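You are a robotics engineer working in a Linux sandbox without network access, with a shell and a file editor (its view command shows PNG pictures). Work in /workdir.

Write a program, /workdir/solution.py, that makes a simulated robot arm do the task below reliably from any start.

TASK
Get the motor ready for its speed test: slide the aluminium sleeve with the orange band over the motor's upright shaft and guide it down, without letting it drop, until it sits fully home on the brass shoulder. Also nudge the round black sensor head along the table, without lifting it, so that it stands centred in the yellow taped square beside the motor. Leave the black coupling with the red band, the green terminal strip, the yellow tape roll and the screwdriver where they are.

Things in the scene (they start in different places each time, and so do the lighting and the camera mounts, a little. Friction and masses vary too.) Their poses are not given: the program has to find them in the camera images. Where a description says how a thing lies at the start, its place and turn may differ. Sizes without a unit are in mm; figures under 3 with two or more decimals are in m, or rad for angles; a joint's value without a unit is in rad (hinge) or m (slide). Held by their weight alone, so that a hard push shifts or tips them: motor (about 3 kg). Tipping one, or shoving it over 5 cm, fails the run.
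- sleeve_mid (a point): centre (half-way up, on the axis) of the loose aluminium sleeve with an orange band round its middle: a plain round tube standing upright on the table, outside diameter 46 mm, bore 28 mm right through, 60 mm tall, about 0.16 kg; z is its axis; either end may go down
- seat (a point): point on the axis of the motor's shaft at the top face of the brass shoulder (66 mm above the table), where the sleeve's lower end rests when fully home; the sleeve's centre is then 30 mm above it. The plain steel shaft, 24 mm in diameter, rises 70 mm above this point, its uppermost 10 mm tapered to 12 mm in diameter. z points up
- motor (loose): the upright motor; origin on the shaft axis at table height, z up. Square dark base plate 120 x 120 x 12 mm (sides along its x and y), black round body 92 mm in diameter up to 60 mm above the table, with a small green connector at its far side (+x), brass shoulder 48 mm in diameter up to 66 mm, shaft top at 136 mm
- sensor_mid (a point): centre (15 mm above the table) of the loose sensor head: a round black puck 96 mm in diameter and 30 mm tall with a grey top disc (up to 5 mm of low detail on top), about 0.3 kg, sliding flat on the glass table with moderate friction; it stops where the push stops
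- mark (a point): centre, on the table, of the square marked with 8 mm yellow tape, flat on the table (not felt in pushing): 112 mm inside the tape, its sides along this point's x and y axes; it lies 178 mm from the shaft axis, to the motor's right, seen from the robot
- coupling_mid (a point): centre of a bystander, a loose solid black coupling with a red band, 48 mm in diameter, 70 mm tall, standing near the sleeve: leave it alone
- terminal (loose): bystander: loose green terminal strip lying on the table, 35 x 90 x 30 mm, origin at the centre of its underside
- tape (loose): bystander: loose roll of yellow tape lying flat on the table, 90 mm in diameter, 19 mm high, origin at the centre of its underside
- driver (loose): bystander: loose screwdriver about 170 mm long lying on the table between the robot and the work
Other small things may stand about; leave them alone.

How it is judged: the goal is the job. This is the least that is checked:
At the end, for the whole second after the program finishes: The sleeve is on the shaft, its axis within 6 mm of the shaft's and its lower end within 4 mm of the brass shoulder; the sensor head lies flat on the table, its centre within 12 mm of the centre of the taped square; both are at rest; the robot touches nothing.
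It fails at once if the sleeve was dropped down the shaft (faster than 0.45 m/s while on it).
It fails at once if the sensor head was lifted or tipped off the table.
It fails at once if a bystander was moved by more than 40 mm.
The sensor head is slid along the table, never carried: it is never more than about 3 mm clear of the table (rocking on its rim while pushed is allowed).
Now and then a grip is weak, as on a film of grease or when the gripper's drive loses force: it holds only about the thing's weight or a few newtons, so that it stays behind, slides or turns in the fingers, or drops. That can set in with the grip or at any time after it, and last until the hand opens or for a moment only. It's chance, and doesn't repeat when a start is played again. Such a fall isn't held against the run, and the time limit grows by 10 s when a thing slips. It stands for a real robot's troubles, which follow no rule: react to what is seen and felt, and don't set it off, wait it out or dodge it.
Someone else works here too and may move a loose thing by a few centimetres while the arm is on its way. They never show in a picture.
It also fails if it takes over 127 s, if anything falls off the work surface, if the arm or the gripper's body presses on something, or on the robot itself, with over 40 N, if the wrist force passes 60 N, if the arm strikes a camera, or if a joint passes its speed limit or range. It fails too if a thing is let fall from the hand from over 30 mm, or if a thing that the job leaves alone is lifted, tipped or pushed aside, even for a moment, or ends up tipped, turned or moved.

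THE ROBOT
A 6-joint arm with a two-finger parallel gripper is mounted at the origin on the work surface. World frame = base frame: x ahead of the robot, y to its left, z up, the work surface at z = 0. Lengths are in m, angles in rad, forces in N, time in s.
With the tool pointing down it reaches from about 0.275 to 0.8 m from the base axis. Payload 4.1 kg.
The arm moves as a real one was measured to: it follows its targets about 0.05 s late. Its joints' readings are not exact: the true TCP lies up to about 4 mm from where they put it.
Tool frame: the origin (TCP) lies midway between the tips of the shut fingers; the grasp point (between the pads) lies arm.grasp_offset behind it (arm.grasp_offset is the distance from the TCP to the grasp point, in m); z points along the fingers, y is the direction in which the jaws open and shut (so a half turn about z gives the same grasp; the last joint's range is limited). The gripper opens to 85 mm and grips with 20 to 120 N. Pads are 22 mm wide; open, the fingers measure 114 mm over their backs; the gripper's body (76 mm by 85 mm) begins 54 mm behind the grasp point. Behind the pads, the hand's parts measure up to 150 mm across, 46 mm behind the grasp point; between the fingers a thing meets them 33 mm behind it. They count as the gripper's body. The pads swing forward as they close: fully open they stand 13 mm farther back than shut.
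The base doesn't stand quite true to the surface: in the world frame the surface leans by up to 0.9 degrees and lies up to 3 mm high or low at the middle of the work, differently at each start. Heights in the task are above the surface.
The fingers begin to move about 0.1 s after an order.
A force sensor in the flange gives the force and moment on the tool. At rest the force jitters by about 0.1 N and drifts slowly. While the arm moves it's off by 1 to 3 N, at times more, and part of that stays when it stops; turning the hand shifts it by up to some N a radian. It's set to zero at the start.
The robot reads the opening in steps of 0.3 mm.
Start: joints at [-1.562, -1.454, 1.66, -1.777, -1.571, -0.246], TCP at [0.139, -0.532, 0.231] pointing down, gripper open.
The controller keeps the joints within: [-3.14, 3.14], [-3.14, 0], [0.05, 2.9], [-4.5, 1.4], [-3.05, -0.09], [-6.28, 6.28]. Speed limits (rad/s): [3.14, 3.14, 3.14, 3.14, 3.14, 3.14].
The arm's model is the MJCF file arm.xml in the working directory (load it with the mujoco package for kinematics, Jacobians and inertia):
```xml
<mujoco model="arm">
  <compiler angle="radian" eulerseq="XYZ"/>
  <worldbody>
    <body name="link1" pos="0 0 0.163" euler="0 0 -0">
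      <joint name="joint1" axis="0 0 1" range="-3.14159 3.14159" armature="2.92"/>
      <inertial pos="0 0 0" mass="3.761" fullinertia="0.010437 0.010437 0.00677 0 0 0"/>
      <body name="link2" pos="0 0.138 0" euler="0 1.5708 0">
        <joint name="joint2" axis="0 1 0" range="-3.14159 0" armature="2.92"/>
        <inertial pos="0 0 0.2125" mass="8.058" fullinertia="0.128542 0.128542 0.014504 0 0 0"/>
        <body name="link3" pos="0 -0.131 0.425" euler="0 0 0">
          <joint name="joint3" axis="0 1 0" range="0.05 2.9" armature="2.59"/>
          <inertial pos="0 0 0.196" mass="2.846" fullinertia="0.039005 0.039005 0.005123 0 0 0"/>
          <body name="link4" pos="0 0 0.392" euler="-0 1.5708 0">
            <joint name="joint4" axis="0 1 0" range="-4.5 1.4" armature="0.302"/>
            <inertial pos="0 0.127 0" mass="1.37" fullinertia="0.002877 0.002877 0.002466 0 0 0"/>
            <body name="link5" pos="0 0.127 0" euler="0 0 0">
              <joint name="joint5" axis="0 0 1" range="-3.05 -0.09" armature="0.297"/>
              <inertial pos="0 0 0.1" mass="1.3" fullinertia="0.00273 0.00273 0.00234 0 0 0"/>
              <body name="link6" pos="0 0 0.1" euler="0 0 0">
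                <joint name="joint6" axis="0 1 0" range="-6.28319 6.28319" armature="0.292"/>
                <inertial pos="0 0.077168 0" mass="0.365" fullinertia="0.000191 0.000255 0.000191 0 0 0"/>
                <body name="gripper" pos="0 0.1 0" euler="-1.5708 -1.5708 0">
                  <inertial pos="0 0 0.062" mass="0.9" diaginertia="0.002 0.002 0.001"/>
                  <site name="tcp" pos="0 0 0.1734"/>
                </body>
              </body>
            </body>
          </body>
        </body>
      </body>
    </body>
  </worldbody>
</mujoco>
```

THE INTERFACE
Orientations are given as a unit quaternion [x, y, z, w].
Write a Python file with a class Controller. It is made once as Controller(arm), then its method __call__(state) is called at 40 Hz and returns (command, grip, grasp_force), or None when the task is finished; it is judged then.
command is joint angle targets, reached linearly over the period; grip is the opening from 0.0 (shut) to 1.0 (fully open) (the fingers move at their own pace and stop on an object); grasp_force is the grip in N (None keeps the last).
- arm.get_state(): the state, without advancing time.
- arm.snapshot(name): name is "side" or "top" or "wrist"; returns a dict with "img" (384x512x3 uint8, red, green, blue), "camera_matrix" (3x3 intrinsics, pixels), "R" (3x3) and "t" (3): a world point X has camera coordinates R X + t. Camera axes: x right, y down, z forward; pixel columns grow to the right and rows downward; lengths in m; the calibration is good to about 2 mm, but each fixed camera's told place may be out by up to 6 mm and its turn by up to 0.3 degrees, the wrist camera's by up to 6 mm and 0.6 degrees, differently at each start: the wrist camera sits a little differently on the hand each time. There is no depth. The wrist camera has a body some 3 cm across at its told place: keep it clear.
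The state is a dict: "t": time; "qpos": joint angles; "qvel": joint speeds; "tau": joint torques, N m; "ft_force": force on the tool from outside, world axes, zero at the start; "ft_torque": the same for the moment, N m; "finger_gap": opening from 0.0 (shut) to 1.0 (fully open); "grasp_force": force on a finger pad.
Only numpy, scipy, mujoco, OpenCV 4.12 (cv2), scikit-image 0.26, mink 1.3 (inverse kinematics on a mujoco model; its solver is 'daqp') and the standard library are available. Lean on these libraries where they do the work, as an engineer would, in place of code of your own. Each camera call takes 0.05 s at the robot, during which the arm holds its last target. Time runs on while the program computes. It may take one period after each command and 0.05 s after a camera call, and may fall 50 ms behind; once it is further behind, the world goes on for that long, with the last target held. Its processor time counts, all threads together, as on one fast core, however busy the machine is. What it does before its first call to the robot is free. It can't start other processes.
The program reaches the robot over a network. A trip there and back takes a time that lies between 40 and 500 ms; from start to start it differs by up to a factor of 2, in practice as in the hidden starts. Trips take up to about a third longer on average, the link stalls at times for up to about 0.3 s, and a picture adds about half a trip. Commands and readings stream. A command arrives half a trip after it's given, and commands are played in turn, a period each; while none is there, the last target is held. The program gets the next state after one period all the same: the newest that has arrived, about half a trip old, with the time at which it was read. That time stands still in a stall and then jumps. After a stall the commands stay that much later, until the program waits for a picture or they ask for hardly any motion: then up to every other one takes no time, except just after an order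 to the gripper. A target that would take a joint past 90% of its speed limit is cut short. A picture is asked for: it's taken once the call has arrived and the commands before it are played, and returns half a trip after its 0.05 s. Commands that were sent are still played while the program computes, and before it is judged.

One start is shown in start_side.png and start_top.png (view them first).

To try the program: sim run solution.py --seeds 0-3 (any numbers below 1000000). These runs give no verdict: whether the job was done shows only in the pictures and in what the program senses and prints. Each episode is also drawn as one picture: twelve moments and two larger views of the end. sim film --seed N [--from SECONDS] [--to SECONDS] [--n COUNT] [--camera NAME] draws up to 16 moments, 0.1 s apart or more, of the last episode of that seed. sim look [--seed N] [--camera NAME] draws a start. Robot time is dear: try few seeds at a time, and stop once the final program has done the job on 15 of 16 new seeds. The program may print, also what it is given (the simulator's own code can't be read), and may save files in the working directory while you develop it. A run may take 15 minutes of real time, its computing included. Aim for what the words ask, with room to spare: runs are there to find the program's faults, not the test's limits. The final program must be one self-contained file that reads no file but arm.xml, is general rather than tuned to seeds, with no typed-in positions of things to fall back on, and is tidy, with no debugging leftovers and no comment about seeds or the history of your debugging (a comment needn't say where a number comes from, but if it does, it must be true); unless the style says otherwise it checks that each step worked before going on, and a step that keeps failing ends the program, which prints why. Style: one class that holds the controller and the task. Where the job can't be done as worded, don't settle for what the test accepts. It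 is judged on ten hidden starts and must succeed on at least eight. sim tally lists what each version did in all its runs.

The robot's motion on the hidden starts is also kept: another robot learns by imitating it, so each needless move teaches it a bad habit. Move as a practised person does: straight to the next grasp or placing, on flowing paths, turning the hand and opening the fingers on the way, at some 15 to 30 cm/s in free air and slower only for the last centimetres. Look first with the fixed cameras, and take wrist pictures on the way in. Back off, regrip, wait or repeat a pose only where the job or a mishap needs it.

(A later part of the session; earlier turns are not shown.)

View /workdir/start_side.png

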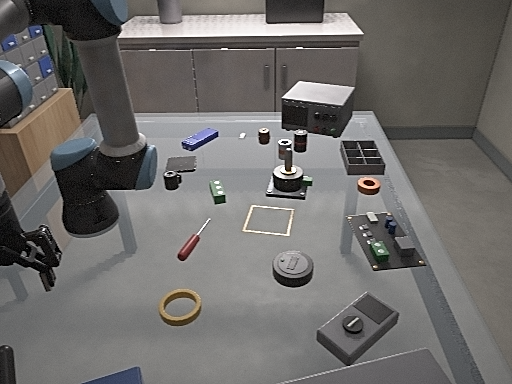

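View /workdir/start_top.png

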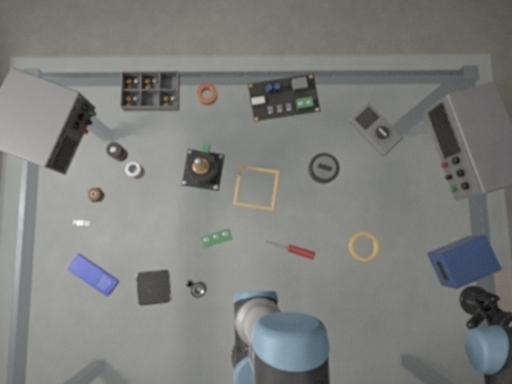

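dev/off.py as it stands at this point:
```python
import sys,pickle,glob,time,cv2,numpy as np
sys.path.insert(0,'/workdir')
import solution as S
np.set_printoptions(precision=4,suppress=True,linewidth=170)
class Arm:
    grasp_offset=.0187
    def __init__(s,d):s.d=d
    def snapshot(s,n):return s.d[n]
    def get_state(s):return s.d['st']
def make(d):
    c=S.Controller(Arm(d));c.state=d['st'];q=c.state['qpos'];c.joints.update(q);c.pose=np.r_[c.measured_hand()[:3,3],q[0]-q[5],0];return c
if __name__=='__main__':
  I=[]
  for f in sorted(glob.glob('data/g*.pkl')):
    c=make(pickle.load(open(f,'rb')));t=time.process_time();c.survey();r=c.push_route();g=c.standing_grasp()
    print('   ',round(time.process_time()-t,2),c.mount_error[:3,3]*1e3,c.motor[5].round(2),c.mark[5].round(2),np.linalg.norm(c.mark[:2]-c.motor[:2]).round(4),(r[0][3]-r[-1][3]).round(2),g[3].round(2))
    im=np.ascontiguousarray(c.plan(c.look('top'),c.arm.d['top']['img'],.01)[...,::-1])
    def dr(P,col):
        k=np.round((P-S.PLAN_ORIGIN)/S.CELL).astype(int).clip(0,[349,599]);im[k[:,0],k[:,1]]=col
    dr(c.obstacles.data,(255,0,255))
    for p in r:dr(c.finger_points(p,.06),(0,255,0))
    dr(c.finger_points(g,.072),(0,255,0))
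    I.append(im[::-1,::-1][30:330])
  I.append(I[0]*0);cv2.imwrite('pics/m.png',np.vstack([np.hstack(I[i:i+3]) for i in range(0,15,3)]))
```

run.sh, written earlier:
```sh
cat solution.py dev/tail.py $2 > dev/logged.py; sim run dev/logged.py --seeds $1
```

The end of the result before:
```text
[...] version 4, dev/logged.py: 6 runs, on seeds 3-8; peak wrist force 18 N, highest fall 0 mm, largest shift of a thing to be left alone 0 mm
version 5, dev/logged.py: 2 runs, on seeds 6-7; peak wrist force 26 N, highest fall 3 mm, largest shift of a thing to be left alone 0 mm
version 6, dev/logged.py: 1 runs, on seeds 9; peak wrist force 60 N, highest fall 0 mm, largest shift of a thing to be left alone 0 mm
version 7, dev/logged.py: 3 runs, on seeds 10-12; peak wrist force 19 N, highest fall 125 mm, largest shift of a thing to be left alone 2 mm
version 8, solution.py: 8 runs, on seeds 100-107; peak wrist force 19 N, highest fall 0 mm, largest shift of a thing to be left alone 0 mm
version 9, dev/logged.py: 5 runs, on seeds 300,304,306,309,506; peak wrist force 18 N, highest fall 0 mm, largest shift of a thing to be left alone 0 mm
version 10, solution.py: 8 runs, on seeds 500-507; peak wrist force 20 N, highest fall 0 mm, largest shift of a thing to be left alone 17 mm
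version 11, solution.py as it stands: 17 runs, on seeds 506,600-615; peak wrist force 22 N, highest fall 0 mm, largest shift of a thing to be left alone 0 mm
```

```bash
cd /workdir && sed -n 303,540p solution.py
```

```bash
cd /workdir && sed -n 540,770p solution.py; cat dev/tail.py; cat dev/ed.py
```

```bash
cd /workdir && sh dev/run.sh 500; ls -t data | head -2
```

```text
        viewpoints = [np.r_[here[:2], max(here[2], close), here[3], 0]]
        for swing, radius in ((0, np.linalg.norm(here[:2]) - 0.04), (0, 0.35), (0.5, 0.55), (-0.6, 0.55)):
            viewpoints.append(np.r_[radius * self.heading(self.bearing(here) + swing), 0.32, here[3] + swing, 0])
        for pose in viewpoints:
            yield from self.travel(pose)
            view = self.look("wrist")
            sleeve = self.find_stray_sleeve(view)
            if sleeve is not None:
                self.sleeve = sleeve
                self.trim_obstacles(view)
                self.say(f"sleeve found {'lying' if self.is_lying(sleeve) else 'upright'} at {self.mm(sleeve[:3])}")
                return
        raise RuntimeError("the sleeve got away and cannot be found")

    def look_at_result(self):
        height = self.table(self.motor) + CLEAR_HEIGHT
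        yield from self.travel(np.r_[self.motor[:2], height, self.viewing_yaw(), 0])
        return self.look("wrist")

    def puck_is_placed(self, view):
        return self.measure_puck(view) and self.puck_error() < 1.5 * PUCK_TOLERANCE

    def seated_sleeve(self, view):
        """The sleeve's pose if it is seen down on the shoulder, else None."""
        seat = np.r_[self.motor[:2], self.motor[2] + SEAT_H, 0, 0, 0]
        shoulder = self.project(view, seat[:3] + self.circle((SHAFT_R + SHOULDER_R) / 2, 0, 36))
        if np.mean(self.sample(view, shoulder[None])[..., 1] > 0.15) > 0.45:
            return None     # the brass is bare
        pose, quality = self.fit(view, self.sleeve_outline, [seat], [.01, .01, .005, 0, 0, 0], 0.008)
        return pose if quality > 0.3 and self.on_shaft(pose) else None

    def on_shaft(self, sleeve):
        offset = sleeve[:3] - self.motor[:3] - [0, 0, SEAT_H]
        return np.linalg.norm(offset[:2]) < 0.012 and abs(offset[2]) < 0.012

    def puck_error(self):
        return np.linalg.norm(self.puck[:2] - self.puck_goal())

    @staticmethod
    def is_lying(sleeve):
        return abs(sleeve[4]) > 1.0

    def centre_of(self, sleeve):
        return self.apply(self.frame(sleeve), np.array([0, 0, SLEEVE_H / 2]))

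    # ------------------------------------------------------------------ choosing grasps and routes

    def puck_goal(self):
        """The square's centre, or up to 4 mm off it if something there would graze the puck."""
        distance, nearest = self.obstacles.query(self.mark[:2])
        away = (self.mark[:2] - self.obstacles.data[nearest]) / distance
        return self.mark[:2] + np.clip(PUCK_R + 0.009 - distance, 0, 0.004) * away

    def push_route(self):
        """Hand poses for the push, from just behind the puck: straight unless something is in the way."""
        start, goal = self.puck[:2], self.puck_goal()
        distance = np.linalg.norm(goal - start)
        bearing = self.nearest_turn(self.bearing(goal - start))
        u = np.linspace(0, 1, max(3, int(distance / 0.012)))[:, None]
        best_cost, best = np.inf, None
        for bend in np.radians([0, 10, -10, 20, -20, 30, -30, 40, -40]):
            if abs(bend) > distance / 0.15:
                continue
            knee = start + 0.5 * distance * self.heading(bearing + bend)
            centres = (1 - u)**2 * start + 2 * u * (1 - u) * knee + u**2 * goal
            tangents = (1 - u) * (knee - start) + u * (goal - knee)
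            yaws = self.nearest_turn(self.bearing(tangents), bearing)
            hands = centres - PUCK_LEAD * self.heading(yaws)
            hands = np.vstack([hands[0] - 0.008 * self.heading(yaws[0]), hands])
            route = [np.r_[xy, self.table(xy) + PUSH_HEIGHT, yaw, 0]
                     for xy, yaw in zip(hands, np.r_[yaws[0], yaws])]
            puck_room = self.obstacles.query(centres)[0] - PUCK_R
            finger_room = self.clearance(np.vstack([self.finger_points(p, PUSH_GAP) for p in route]))
            cost = abs(bend) + 30 * np.maximum(0.012 - puck_room, 0).sum() + 100 * max(0.012 - finger_room, 0)
            if cost < best_cost:
                best_cost, best = cost, route
        return best

    def standing_grasp(self):
        """Top grasp with room for the fingers and the least turning."""
        position = self.sleeve[:3] + [0, 0, GRASP_HEIGHT - self.arm.grasp_offset]
        arrived = np.linalg.norm(self.pose[:2] - position[:2]) < 0.08
        easy = self.pose[3] if arrived else self.viewing_yaw(0.0)

        def cost(pose):
            room = self.clearance(self.finger_points(pose, GRASP_GAP, FINGER_THICK + 0.01))
            return abs(pose[3] - easy) + 60 * max(0.0, 0.022 - room)

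        return min((np.r_[position, yaw, 0] for yaw in easy + np.arange(-12, 13) * np.pi / 24), key=cost)

    def lying_grasp(self):
        """Grasp with the hand leaning over whichever end of the lying sleeve leaves it more room."""
        centre = self.centre_of(self.sleeve)
        options = []
        for yaw in self.nearest_turn(self.sleeve[5] + np.array([0, np.pi])):
            spot = centre[:2] - (GRASP_HEIGHT - SLEEVE_H / 2) * self.heading(yaw)
            pose = np.r_[spot, centre[2] + 0.005, yaw, -LEAN]
            pose[:3] += self.arm.grasp_offset * self.hand_frame(pose)[:3, 2]
            behind = [pose - np.r_[back * self.heading(yaw), 0, 0, 0] for back in np.arange(0, 0.12, 0.02)]
            finger_room = self.clearance(np.vstack([self.finger_points(p, NARROW_GAP) for p in behind[:2]]))
            body_room = self.clearance(np.vstack([self.finger_points(p, 0, 0.06) for p in behind[2:]]))
            if finger_room > CELL and self.reachable(pose):
                options.append((min(body_room, 0.03) - 0.002 * abs(yaw - self.pose[3]), pose))
        if not options:
            raise RuntimeError("the sleeve lies where the fingers cannot get round it")
        return max(options, key=lambda option: option[0])[1]

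    def hand_for_upright(self, foot):
        """Hand pose that stands the held sleeve upright with its lower end at foot."""
        pitch = -np.arctan2(self.held[0, 2], -self.held[2, 2])
        if abs(pitch) < 0.2:
            yaw = self.viewing_yaw()
        else:   # lean from the base's side, not from beyond the motor, where the arm runs out of reach
            inward = self.nearest_turn(self.bearing(foot) + (np.pi if pitch > 0 else 0), self.pose[3])
            yaw = np.clip(self.pose[3], inward - np.pi / 2, inward + np.pi / 2)
        pose = np.r_[0, 0, 0, yaw, pitch]
        pose[:3] = foot - self.hand_frame(pose)[:3, :3] @ self.held[:3, 3]
        return pose

    def viewing_yaw(self, yaw=None):
        """The heading nearest to yaw at which the wrist camera over the motor also sees the square."""
        yaw = self.pose[3] if yaw is None else yaw
        bearing = self.nearest_turn(self.bearing(self.mark[:2] - self.motor[:2]), yaw)
        return bearing + np.copysign(np.clip(abs(yaw - bearing), 1.2, 1.65), yaw - bearing)

    def reachable(self, pose):
        joints = mink.Configuration(self.model, self.joints.q)
        for step in np.linspace(self.pose, pose, 8):
            self.solve_ik(joints, step)
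        error = np.linalg.norm(self.reach_task.compute_error(joints))
        return error < 1e-3 and 0.35 < joints.q[2] < 2.6 and -2.7 < joints.q[4] < -0.45

    def finger_points(self, pose, gap, thickness=FINGER_THICK):
        across = gap / 2 + np.linspace(0, thickness, 3)
        local = np.array([[x, side * y, 0] for x in (-PAD_HALF, PAD_HALF) for y in across for side in (1, -1)])
        return self.apply(self.hand_frame(pose), local)[:, :2]

    def clearance(self, points):
        return self.obstacles.query(points)[0].min()

    # ------------------------------------------------------------------ moving and feeling

    def travel(self, goal, gap=None):
        """Free-air move that leaves upward and arches over the motor when it has to."""
        start = self.pose
        line = np.linspace(start[:2], goal[:2], 30)
        past_motor = np.linalg.norm(line - self.motor[:2], axis=1).min() < 0.13
        height = max(goal[2], CLEAR_HEIGHT if past_motor else LOOK_HEIGHT)
        legs = []
        if start[2] < PUCK_H and np.linalg.norm(start[:2] - self.puck[:2]) < PUCK_LEAD + 0.01:
            start = start - np.r_[0.008 * self.heading(start[3]), -0.002, 0, 0]
            legs.append((start, NEAR))
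        if start[2] < height:
            legs.append((np.r_[start[:2], height, start[3:]], FAST))
        if np.linalg.norm(goal[:2] - start[:2]) > 0.05:
            approach = goal + 0.1 * (start - goal)
            legs.append((np.r_[approach[:2], max(height, goal[2] + 0.04), goal[3:]], FAST))
        legs.append((goal, FAST))
        if not (yield from self.move(legs, gap=gap, until=self.force_exceeds(BUMP_FORCE + 15))):
            raise RuntimeError("the hand struck something in free air")

    def move(self, legs, blend=0.08, until=None, gap=None):
        """Flow through (pose, speed) legs, setting the gap half-way.  False if `until` cut it short."""
        path = self.time_path(legs, blend)
        for i, pose in enumerate(path):
            if until is not None and until():
                yield from self.brake(path[max(i - 1, 0):])
                return False
            if gap is not None and i >= len(path) // 2:
                self.gap = gap
            self.pose = pose
            yield
        return True

    def brake(self, path):
        speed = np.linalg.norm((path[min(1, len(path) - 1)] - path[0]) * METRIC) / PERIOD
        ticks = int(speed / (3 * ACCELERATION * PERIOD))
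        for index in np.cumsum(np.linspace(1, 0, ticks + 2)[1:-1]):
            self.pose = np.array([np.interp(index, np.arange(len(path)), c) for c in path.T])
            yield

    def time_path(self, legs, blend):
        """One pose per period along the legs, with rounded corners and limited acceleration."""
        corners, speeds = [self.pose], []
        for pose, speed in legs:
            if np.linalg.norm((pose - corners[-1]) * METRIC) > 1e-4:
                corners.append(pose)
                speeds.append(speed)
        if not speeds:
            return self.pose[None]
        corners = np.array(corners) * METRIC
        lengths = np.linalg.norm(np.diff(corners, axis=0), axis=1)
        directions = np.diff(corners, axis=0) / lengths[:, None]
        points, caps = [corners[:1]], [[0.0]]
        for k, speed in enumerate(speeds):
            last = k == len(speeds) - 1
            before = 0 if last else min(blend, lengths[k] / 2)
            count = int(lengths[k] / 0.002) + 3
            points.append(np.linspace(points[-1][-1], corners[k + 1] - before * directions[k], count)[1:])
            caps.append(np.full(count - 1, speed))
            if not last:
                after = min(blend, lengths[k + 1] / 2)
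                u = np.linspace(0, 1, 21)[1:, None]
                points.append(corners[k + 1] - (1 - u)**2 * before * directions[k]
                              + u**2 * after * directions[k + 1])
                caps.append(np.repeat([speed, speeds[k + 1]], 10))
        points, caps = np.vstack(points), np.concatenate(caps)
        keep = np.r_[True, np.linalg.norm(np.diff(points, axis=0), axis=1) > 1e-7]
        points, caps = points[keep], caps[keep]
        steps = np.linalg.norm(np.diff(points, axis=0), axis=1)
        turning = np.linalg.norm(np.diff(np.diff(points, axis=0) / steps[:, None], axis=0), axis=1)
        curvature = 2 * turning / (steps[1:] + steps[:-1]) + 1e-6
        caps[1:-1] = np.minimum(caps[1:-1], np.sqrt(1.5 * ACCELERATION / curvature))
        caps[-1] = 0.0
        ramp = 2 * ACCELERATION * np.r_[0, np.cumsum(steps)]
        squared = np.minimum(np.minimum.accumulate(caps**2 - ramp) + ramp,
                             np.minimum.accumulate((caps**2 + ramp)[::-1])[::-1] - ramp)
        speed = np.sqrt(np.maximum(squared, 1e-8))
        times = np.r_[0, np.cumsum(2 * steps / (speed[1:] + speed[:-1]))]
        ticks = np.arange(-PERIOD, times[-1] + 3 * PERIOD, PERIOD)
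        path = np.column_stack([np.interp(ticks, times, c) for c in points.T])
        return ndimage.uniform_filter1d(path, 5, axis=0, mode="nearest") / METRIC

    def close_on_sleeve(self):
        self.gap = 0
        for _ in range(60):
            yield
            if self.sleeve_lost() or not self.grip_is_weak():
                break
        good = abs(self.opening() - 2 * SLEEVE_R) < 0.004 and not self.grip_is_weak()
        self.say(f"fingers closed at {self.mm(self.opening())} with {self.state['grasp_force']:.0f} N"
                 + ("" if good else ": no proper grip"))
        return good

    def release(self):
        self.gap = GRASP_GAP if abs(self.pose[4]) < 0.2 else NARROW_GAP
        for _ in range(11):
            yield
```

```text
            yield

    def opening(self):
        return self.state["finger_gap"] * STROKE

    def sleeve_lost(self):
        return self.opening() < 2 * SLEEVE_R - 0.005

    def grip_is_weak(self):
        return self.state["grasp_force"] < WEAK_GRIP

    def force_exceeds(self, limit, rest=None):
        rest = self.state["ft_force"].copy() if rest is None else rest
        return lambda: np.linalg.norm(self.state["ft_force"] - rest) > limit

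    # ------------------------------------------------------------------ finding things in a whole picture

    def find_motor(self, view):
        light = self.plan(view, view["features"][..., 0], BODY_H)
        brass = self.ring(self.plan(view, view["features"][..., 1], SEAT_H), 0.018)
        xy, score = self.peak(np.minimum(1 - self.ring(light, 0.038).max(0), 2 * brass.mean(0)))
        if score < 0.2:
            raise RuntimeError("the motor is not in the pictures")
        guesses = [np.r_[xy, 0, 0, 0, yaw] for yaw in np.arange(-0.75, 0.8, 0.075)]
        return self.fit(view, self.motor_outline, guesses, [.01, .01, 0, 0, 0, .2], 0.006)[0]

    def find_mark(self, view):
        yaw = self.motor[5]
        guess = np.r_[self.motor[:2] + MARK_DISTANCE * self.heading(yaw - np.pi / 2), 0, 0, 0, yaw]
        pose, quality = self.fit(view, lambda eye: self.mark_outline(eye, blur=0.003), [guess],
                                 [.05, .05, 0, 0, 0, .2], 0.051, step=0.003)
        if quality < 0.3:
            raise RuntimeError("the taped square is not in the pictures")
        return pose

    def find_puck(self, view):
        light = self.plan(view, view["features"][..., 0], PUCK_H)
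        rim = self.ring(light, PUCK_R - 0.005)
        contrast = np.minimum(self.ring(light, PUCK_R + 0.010) - rim, 2 * (self.ring(light, 0.030) - rim))
        xy, score = self.peak((contrast.mean(0) + contrast.min(0)) / 2)
        if score < 0.12:
            raise RuntimeError("the sensor head is not in the pictures")
        return self.fit(view, self.puck_outline, [np.r_[xy, 0, 0, 0, 0]], [.01, .01, 0, 0, 0, 0], 0.006)[0]

    def find_standing_sleeve(self, top, side):
        """A pale, colourless ring round a darker bore from above, with an orange band from the side."""
        light = self.plan(top, top["features"][..., 0], SLEEVE_H)
        tint = self.plan(top, np.abs(top["features"][..., 1:]).sum(2), SLEEVE_H)
        wall = (SLEEVE_R + BORE_R) / 2
        face, centre = self.ring(light, wall), cv2.GaussianBlur(light, (0, 0), 2)
        bore = (np.minimum((face - centre).min(0), 0.2)
                - 0.5 * np.maximum(0.65 - centre, 0)    # shaded, not black
                - np.maximum(0.9 - face.mean(0), 0)
                - np.maximum(self.ring(tint, wall).mean(0) - 0.08, 0)
                - np.maximum(0.75 - self.ring(light, SLEEVE_R + 0.005).mean(0), 0))
        orange = np.clip(side["features"][..., 1:].min(2), 0, 0.2)
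        band = cv2.blur(self.plan(side, orange, BAND_Z[0]), (7, 11))
        radius = np.linalg.norm(PLAN_ORIGIN + CELL * np.moveaxis(np.indices(PLAN_SHAPE), 0, -1), axis=2)
        xy, score = self.peak(bore + band - 0.1 * ((radius < EASY_REACH[0]) | (radius > EASY_REACH[1])))
        if score < 0.1:
            raise RuntimeError("the sleeve is not in the pictures")
        return np.r_[xy, 0, 0, 0, 0]

    def find_stray_sleeve(self, view):
        """The sleeve on the shaft, standing or lying, wherever something orange shows; or None."""
        seated = self.seated_sleeve(view)
        if seated is not None:
            return seated
        orange = self.is_orange(self.plan(view, view["features"], SLEEVE_H / 2))
        places = [PLAN_ORIGIN + CELL * cells.mean(0) for cells in self.blobs(orange) if 8 < len(cells) < 600]
        places = [xy for xy in places if np.linalg.norm(xy - self.motor[:2]) > PLATE_HALF]
        places.sort(key=lambda xy: self.clearance(xy[None]) < 2 * CELL)     # new things first
        best_quality, best = GOOD_SLEEVE_FIT, None
        for xy in places[:4]:
            z = self.table(xy)
            lying = [np.r_[xy - SLEEVE_H / 2 * self.heading(yaw), z + SEEN_SLEEVE_R, 0, np.pi / 2, yaw]
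                     for yaw in np.arange(16) * np.pi / 16]
            for guesses, turn, reach in (([np.r_[xy, z, 0, 0, 0]], 0, 0.034), (lying, 0.2, 0.016)):
                pose, quality = self.fit(view, self.sleeve_outline, guesses, [.03, .03, 0, 0, 0, turn], reach,
                                         finalists=2)
                if quality > best_quality and self.shows_band(view, pose):
                    best_quality, best = quality, pose
        return best

    def shows_band(self, view, pose):
        """Whether a sleeve at this pose would be orange round its middle and not near its ends."""
        frame = self.frame(pose)
        eye = self.apply(np.linalg.inv(view["camera"] @ frame), np.zeros(3))
        around = SLEEVE_R * self.heading(self.bearing(eye) + np.linspace(-0.6, 0.6, 9))
        points = np.array([np.c_[around, np.full(9, z * SLEEVE_H)] for z in (0.5, 0.1, 0.9)])
        middle, *ends = np.median(self.sample(view, self.project(view, self.apply(frame, points))), axis=1)
        return self.is_orange(middle) and all(end[2] < 0.6 * middle[2] for end in ends)

    @staticmethod
    def is_orange(features):
        light, yellow, red = np.moveaxis(features, -1, 0)
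        return (light > 0.3) & (red > 0.06) & (red > 0.6 * yellow) & (red < 2.0 * yellow)

    def find_obstacles(self, view):
        """Whatever differs from the bare table, less the tape, the puck and the sleeve."""
        light, yellow, red = np.moveaxis(self.plan(view, view["features"], 0.01), 2, 0)
        solid = ((light < 0.7) | (light > 1.25) | (np.hypot(*np.gradient(light)) > 0.035)
                 | (np.abs(yellow) > 0.15) | (np.abs(red) > 0.12))
        cells = np.argwhere(solid)
        points = PLAN_ORIGIN + CELL * cells
        local = (points - self.mark[:2]) @ self.frame(self.mark)[:2, :2]
        on_tape = (np.abs(local).max(1) < MARK_OUTER + 0.008) & (red[solid] < 0.2)
        keep = ~on_tape
        for pose, radius, height in ((self.puck, PUCK_R, PUCK_H), (self.sleeve, SLEEVE_R, SLEEVE_H)):
            keep &= ~self.shadowed(view, np.c_[points, np.full(len(points), 0.01)],
                                   [(pose, radius + 0.012, height)])
        return cKDTree(np.vstack([points[keep], self.driver_blade(light, (red > 0.25) & (yellow < red))]))

    def trim_obstacles(self, view):
        """Drop the obstacle points round the sleeve that a closer picture shows to be bare table."""
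        points = self.obstacles.data
        pixels = self.project(view, np.c_[points, np.full(len(points), self.table(self.sleeve))])
        near = np.flatnonzero(np.linalg.norm(points - self.sleeve[:2], axis=1) < 0.1)
        if len(near):
            light, yellow, red = self.sample(view, pixels[None, near])[0].T
            bare = (np.abs(light - 1) < 0.15) & (np.abs(yellow) + np.abs(red) < 0.08)
            self.obstacles = cKDTree(np.delete(points, near[bare & self.in_picture(view, pixels[near])], axis=0))

    def driver_blade(self, light, red):
        """Points along the screwdriver's thin blade, which is too faint to show up by itself."""
        ridge = ndimage.maximum_filter(np.abs(light - cv2.medianBlur(np.ascontiguousarray(light), 5)), 3)
        for cells in self.blobs(red)[:3]:
            centre = cells.mean(0)
            axis = np.linalg.svd(cells - centre, full_matrices=False)[2][0]
            length = np.ptp(cells @ axis)
            if length > 2.5 * np.ptp(cells @ [-axis[1], axis[0]]):
                along = np.arange(length / 2 + 4, DRIVER_LENGTH / CELL - length / 2)[:, None]
                blade = max((centre + along * axis, centre - along * axis),
                            key=lambda line: np.percentile(ndimage.map_coordinates(ridge, line.T, order=1), 35))
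                return PLAN_ORIGIN + CELL * blade
        return np.empty((0, 2))

    @staticmethod
    def blobs(mask):
        """The cells of each connected patch, largest first."""
        labels, _ = ndimage.label(mask)
        patches = [np.argwhere(labels[box] == k + 1) + [box[0].start, box[1].start]
                   for k, box in enumerate(ndimage.find_objects(labels))]
        return sorted(patches, key=len, reverse=True)

    @staticmethod
    def plan(view, image, z):
        """The picture resampled onto the horizontal plane at height z."""
        R, t = view["camera"][:3, :3], view["camera"][:3, 3]
        homography = view["K"] @ np.c_[CELL * R[:, 1], CELL * R[:, 0], R @ np.r_[PLAN_ORIGIN, z] + t]
        return cv2.warpPerspective(np.ascontiguousarray(image), homography, PLAN_SHAPE[::-1],
                                   flags=cv2.INTER_LINEAR | cv2.WARP_INVERSE_MAP,
                                   borderMode=cv2.BORDER_REPLICATE)

    @staticmethod
    def ring(plan, radius):
        """For every cell of a plan view, the values at twelve points on a circle round it."""
        shifts = [radius / CELL * np.array([np.cos(a), np.sin(a)]) for a in np.arange(12) * np.pi / 6]
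        return np.stack([cv2.warpAffine(plan, np.c_[np.eye(2), shift], PLAN_SHAPE[::-1],
                                        borderMode=cv2.BORDER_REPLICATE) for shift in shifts])

    @staticmethod
    def peak(score):
        cell = np.unravel_index(score.argmax(), score.shape)
        return PLAN_ORIGIN + CELL * np.array(cell), score[cell]

    # ------------------------------------------------------------------ measuring with the wrist camera

    def calibrate_wrist_camera(self):
        """Correct the told camera mount so that the open pads appear where they are."""
        view = self.look("wrist")
        in_hand = dict(view, camera=view["camera"] @ view["hand"], hand=None)
        pose, quality = self.fit(in_hand, self.pads_outline, [np.zeros(6)], [.004, .004, .004, 0, 0, .005],
                                 0.009, step=0.001)
        if quality < 0.5:
            raise RuntimeError("the finger pads are not in the wrist picture")
        self.mount_error = self.frame(pose)

    def measure_puck(self, view):
        """Update the puck and, when enough of it shows, the square.  False if the puck is not seen."""
        puck = self.measure(view, self.puck_outline, self.puck, 0.06, 0.35, 0.001)
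        if puck is None:
            return False
        mark = self.measure(view, self.mark_outline, self.mark, 0.05, 0.3, 0.001, turn=0.06)
        for new, old in ((mark, self.mark), (puck, self.puck)):
            # A small difference is the overhead camera's error; a larger one means the thing was moved.
            if self.layout_is_rough and new is not None and np.linalg.norm(new[:2] - old[:2]) < 0.015:
                self.shift_layout(new[:2] - old[:2])
        self.puck = puck
        if mark is not None:
            self.mark = mark
        self.say(f"sensor head {self.mm(self.puck[:2] - self.mark[:2])} from the square's centre"
                 + (" as last seen" if mark is None else ""))
        return True

    def shift_layout(self, shift):
        """Carry the overhead camera's error over to the rest of what it saw."""
        for pose in (self.mark, self.motor, self.sleeve):
            pose[:2] += shift
        self.obstacles = cKDTree(self.obstacles.data + shift)
        self.layout_is_rough = False

    def measure_sleeve(self, view):
        lying = self.is_lying(self.sleeve)
        pose = self.measure(view, self.sleeve_outline, self.sleeve, 0.055, GOOD_SLEEVE_FIT, 0.0025,
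                            turn=0.1 * lying, above_table=SEEN_SLEEVE_R * lying)
        if pose is None:
            self.say("the sleeve is not where it was seen")
            return False
        self.say(f"sleeve at {self.mm(pose[:3])}")
        self.sleeve = pose
        return True

    def measure_motor(self, view):
        sleeve = ((view["hand"] @ self.held)[:3, 3], SLEEVE_R + 0.003, SLEEVE_H)
        pose = self.measure(view, self.motor_outline, self.motor, 0.05, 0.25, 0.0015, turn=0.12,
                            hidden_by=[sleeve])
        if pose is None:
            return False
        self.say(f"motor at {self.mm(pose[:3])}")
        self.motor = pose
        return True

    def measure(self, view, outline, guess, reach, least_quality, z_sigma,
                turn=0.0, above_table=0.0, hidden_by=()):
        """Pose of a thing on the table, or None.  Its apparent size also refines the table's height."""
        guess = np.r_[guess[:2], self.table(guess) + above_table, guess[3:]]
        guesses = [guess + [0, 0, 0, 0, 0, angle] for angle in {-turn, 0, turn}]
        sigma = [.05, .05, .004, 0, 0, 2 * turn]
        pose, quality = self.fit(view, outline, guesses, sigma, reach, hidden_by=hidden_by)
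        if quality < 0.55:      # the table may be higher or lower here than expected


import pickle as _p, time as _t
_Base = Controller
class Controller(_Base):
    def __init__(s, arm):
        super().__init__(arm); s._log=[]; s._shots=[]; s._fits=[]
        class A:
            grasp_offset=arm.grasp_offset
            get_state=staticmethod(arm.get_state)
            @staticmethod
            def snapshot(n):
                r=arm.snapshot(n); s._shots.append((n,r,s.pose.copy(),arm.get_state())); return r
        s.arm=A
    def fit(s, view, outline, guess, *a, **k):
        g=np.array(guess).copy();r=super().fit(view,outline,guess,*a,**k)
        _,P,_,_,sh=s.trace(view,outline,r[0],k.get('hidden_by',()))
        s._fits.append((len(s._shots)-1,outline.__name__,g,r[0].copy(),r[1],s.project(view,P),sh,{k:v for k,v in view.items() if k!='features'})); return r
    def __call__(s, st):
        r=super().__call__(st)
        s._log.append(np.r_[st['t'],s.pose,s.gap,s.measured_hand()[:3,3],st['ft_force'],st['finger_gap']*85,st['grasp_force']])
        if r is None:
            f='data/r%d.pkl'%(_t.time_ns()//100000%10**9); _p.dump((np.array(s._log),s._shots,s._fits),open(f,'wb')); print(f)
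        return r
s=open('/workdir/solution.py').read()
def between(a,b,new):
    global s
    i=s.index(a);j=s.index(b,i);s=s[:i]+new+s[j:]
def rep(a,b):
    global s
    assert s.count(a)==1,(a,s.count(a));s=s.replace(a,b)
def save():open('/workdir/solution.py','w').write(s)
```

```text
seed 500: ran (24.35 s, 0.62 s of it while the program computed)
  peaks (forces smoothed over 0.04 s; joint_speed as a share of its limit): {'wrist_N': 17.21, 'joint_speed': 0.51}; upsets: ['sleeve was moved 22 mm at 12.7 s']
  printed:
      1.6 s  motor 487.7, 159.5 mm, square 450.0, -14.6 mm, sensor head 530.7, -267.8 mm, sleeve 676.0, 240.0 mm
      5.3 s  sensor head 80.7, -253.2 mm from the square's centre as last seen
      9.7 s  sensor head 2.2, 3.7 mm from the square's centre
     13.6 s  sleeve at 693.9, 229.3, 0.2 mm
     15.2 s  fingers closed at 45.4 mm with 17 N
     17.6 s  sleeve's foot at -0.7, -0.4, 29.4 mm in the hand
     17.6 s  motor at 486.9, 159.1, -0.3 mm
     21.1 s  shoulder felt -1.0 mm from the expected height
     22.8 s  sensor head 1.7, 3.9 mm from the square's centre
     22.8 s  done: the sleeve is seen seated and the sensor head centred
    data/r219391593.pkl
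seed 500 drawn, picture: /workdir/pics/film_90_500.png
1 run
r219391593.pkl
r215856428.pkl
```

```bash
cd /workdir && cat > dev/t6.py <<'E'
from off import *
log,shots,fits=pickle.load(open(sys.argv[1],'rb'))
print([(i,s[0]) for i,s in enumerate(shots)])
d={n:r for n,r,_,_ in shots[:3]};d['st']=shots[0][3]
c=make(d);c.survey()
print('room',c.obstacles.query(c.mark[:2]), c.puck_goal()-c.mark[:2])
top=d['top']['img'];v=c.look('top')
ctr=c.project(v,c.mark[None,:3])[0].astype(int)
def crop(im,ctr,h,k):
    return cv2.resize(cv2.getRectSubPix(im,(2*h,2*h),tuple(map(float,ctr))),None,fx=k,fy=k,interpolation=cv2.INTER_CUBIC)
a=crop(top,ctr,64,6);b=a.copy()
def dr(P,col):
    for p in (c.project(v,P)-ctr+64)*6: cv2.circle(b,tuple(p.astype(int)),1,col,-1)
dr(np.c_[c.obstacles.data,np.full(len(c.obstacles.data),.01)],(255,0,255))
dr(c.circle(.048,.01,200)+np.r_[c.mark[:2],0],(0,255,0))
W=[s[1]['img'] for s in shots[3:]]
cv2.imwrite('pics/m2.png',np.vstack([np.hstack([a,b]),np.hstack([W[0],W[1],W[-1]])])[...,::-1])
E
python dev/t6.py data/r219391593.pkl
```

View /workdir/pics/m2.png

```text
[(0, 'top'), (1, 'side'), (2, 'wrist'), (3, 'wrist'), (4, 'wrist'), (5, 'wrist'), (6, 'wrist'), (7, 'wrist')]
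  0.4 s  motor 487.7, 159.5 mm, square 450.0, -14.6 mm, sensor head 530.7, -267.8 mm, sleeve 676.0, 240.0 mm
room (0.03366887620124546, 35912) [0.0038 0.0011]
```

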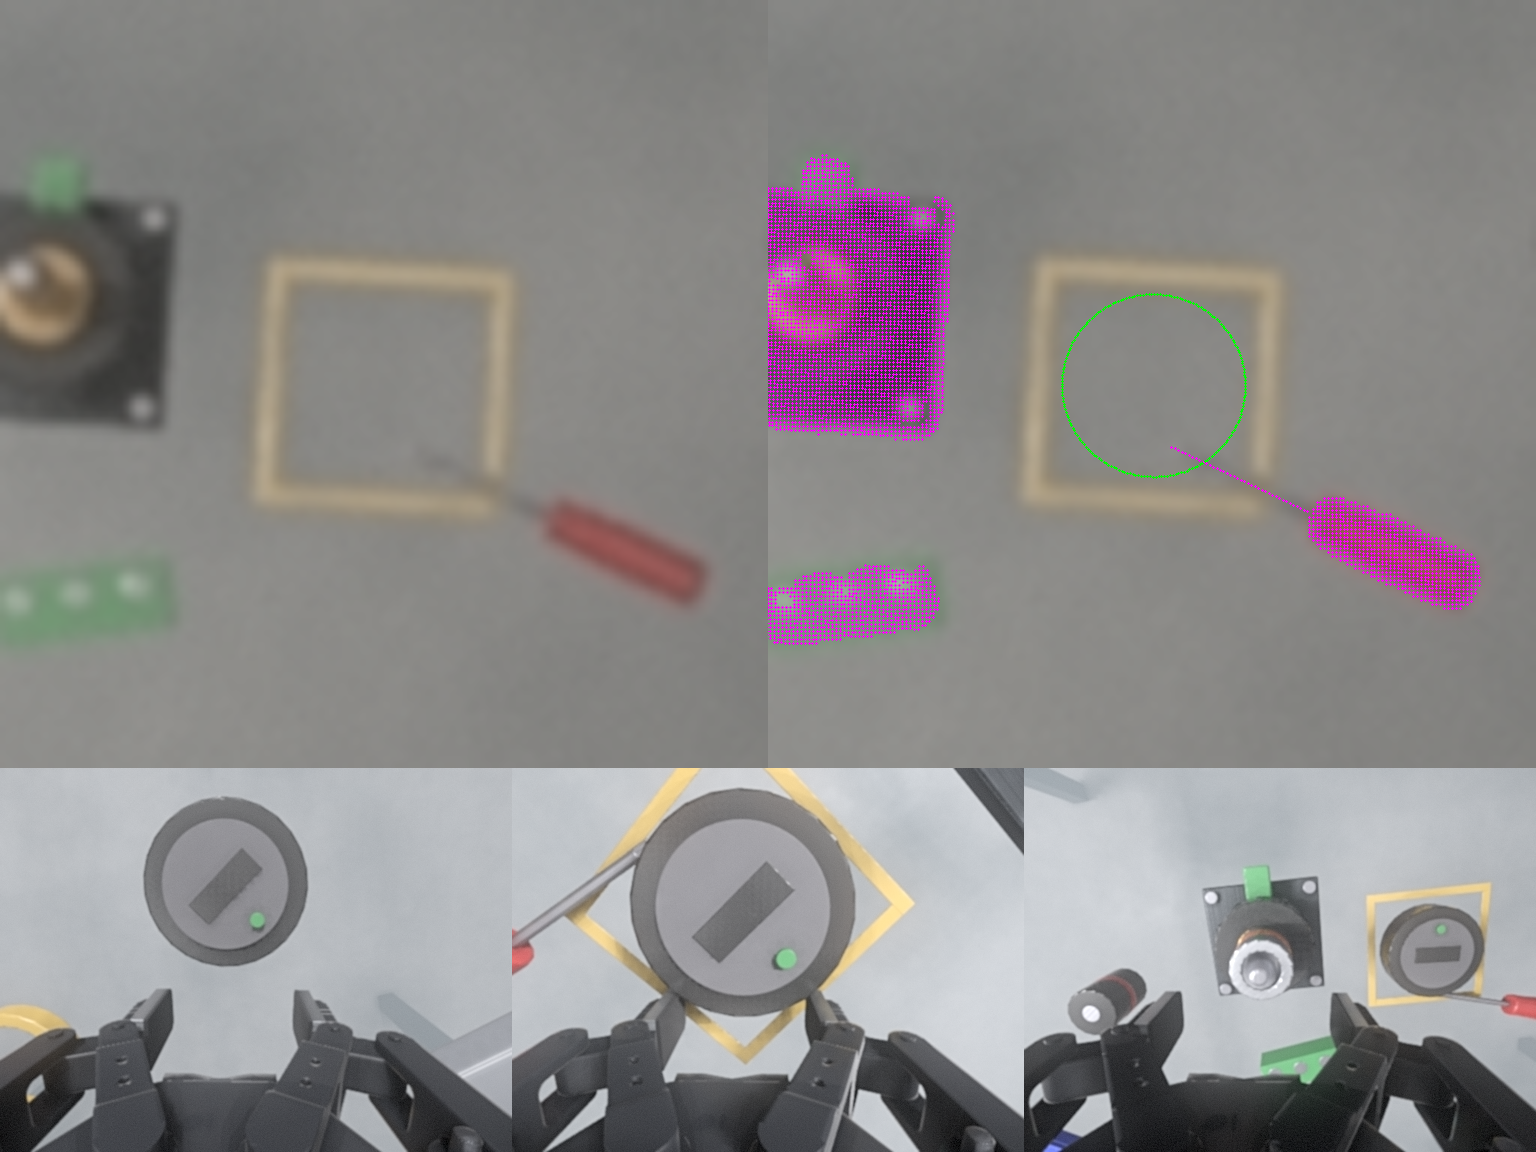

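```bash
cd /workdir && cat > dev/t7.py <<'E'
from off import *
D=[(f,pickle.load(open(f,'rb'))) for f in sorted(glob.glob('data/g*.pkl'))+sorted(glob.glob('data/old/g*.pkl'))]
log,shots,fits=pickle.load(open('data/r219391593.pkl','rb'))
d={n:r for n,r,_,_ in shots[:3]};d['st']=shots[0][3];D.append(('500',d))
for i,(f,d) in enumerate(D):
    c=make(d);c.say=lambda t:0;c.survey();r=c.push_route()
    cen=np.array([p[:2]+S.PUCK_LEAD*c.heading(p[3]) for p in r[1:]])
    print(i,'centre room %5.1f  shift %4.1f  route room %5.1f  finger %5.1f bend %.2f'%((c.clearance(c.mark[None,:2])-.048)*1e3,np.linalg.norm(c.puck_goal()-c.mark[:2])*1e3,(c.clearance(cen)-.048)*1e3,c.clearance(np.vstack([c.finger_points(p,.06) for p in r]))*1e3,r[0][3]-r[-1][3]))
E
python dev/t7.py
```

```text
0 centre room   7.2  shift  1.8  route room   9.0  finger  69.2 bend 0.00
1 centre room  51.9  shift  0.0  route room  51.0  finger  59.2 bend 0.00
2 centre room  62.2  shift  0.0  route room  62.2  finger  91.7 bend -0.00
3 centre room  61.1  shift  0.0  route room  61.1  finger  62.4 bend -0.00
4 centre room  52.1  shift  0.0  route room  17.7  finger  15.6 bend 0.00
5 centre room  50.0  shift  0.0  route room  12.5  finger  15.5 bend -0.00
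6 centre room  41.9  shift  0.0  route room  41.9  finger  59.0 bend 0.00
7 centre room  61.9  shift  0.0  route room  30.3  finger  10.1 bend 0.34
8 centre room   5.3  shift  3.7  route room   9.0  finger  76.3 bend 0.00
9 centre room  62.9  shift  0.0  route room  56.7  finger  57.4 bend 0.00
10 centre room  44.7  shift  0.0  route room  25.3  finger  28.4 bend 0.00
11 centre room  31.4  shift  0.0  route room  31.4  finger  15.9 bend 0.00
12 centre room  60.2  shift  0.0  route room  60.2  finger  49.2 bend -0.00
13 centre room  59.8  shift  0.0  route room  58.7  finger  41.4 bend 0.00
14 centre room  35.1  shift  0.0  route room  35.1  finger  49.8 bend 0.00
15 centre room  59.5  shift  0.0  route room  59.5  finger  68.6 bend 0.00
16 centre room  61.3  shift  0.0  route room  61.3  finger  59.3 bend -0.00
17 centre room  63.0  shift  0.0  route room  46.3  finger  34.5 bend 0.00
18 centre room  60.5  shift  0.0  route room  60.5  finger  31.4 bend 0.00
19 centre room  60.7  shift  0.0  route room  43.2  finger  45.1 bend 0.00
20 centre room  61.3  shift  0.0  route room  61.3  finger  70.7 bend -0.00
21 centre room  61.6  shift  0.0  route room  61.6  finger  93.6 bend 0.00
22 centre room  60.8  shift  0.0  route room  45.9  finger  42.4 bend 0.00
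23 centre room  62.3  shift  0.0  route room  62.3  finger  71.3 bend 0.00
24 centre room  61.7  shift  0.0  route room  50.4  finger  22.2 bend -0.00
25 centre room  55.6  shift  0.0  route room  53.7  finger  55.6 bend -0.00
26 centre room  61.4  shift  0.0  route room  61.4  finger  49.2 bend -0.00
27 centre room  62.1  shift  0.0  route room  62.1  finger 133.1 bend 0.00
28 centre room  61.7  shift  0.0  route room  61.7  finger  60.3 bend -0.00
29 centre room  61.2  shift  0.0  route room  61.2  finger  68.5 bend 0.00
30 centre room  61.9  shift  0.0  route room  61.9  finger  56.5 bend -0.00
31 centre room   9.3  shift  0.0  route room   9.3  finger  28.3 bend 0.00
32 centre room  61.5  shift  0.0  route room  29.8  finger  14.3 bend -0.00
33 centre room  61.8  shift  0.0  route room  47.5  finger  17.2 bend 0.00
34 centre room -14.3  shift  4.0  route room -10.3  finger  43.7 bend -0.94
```

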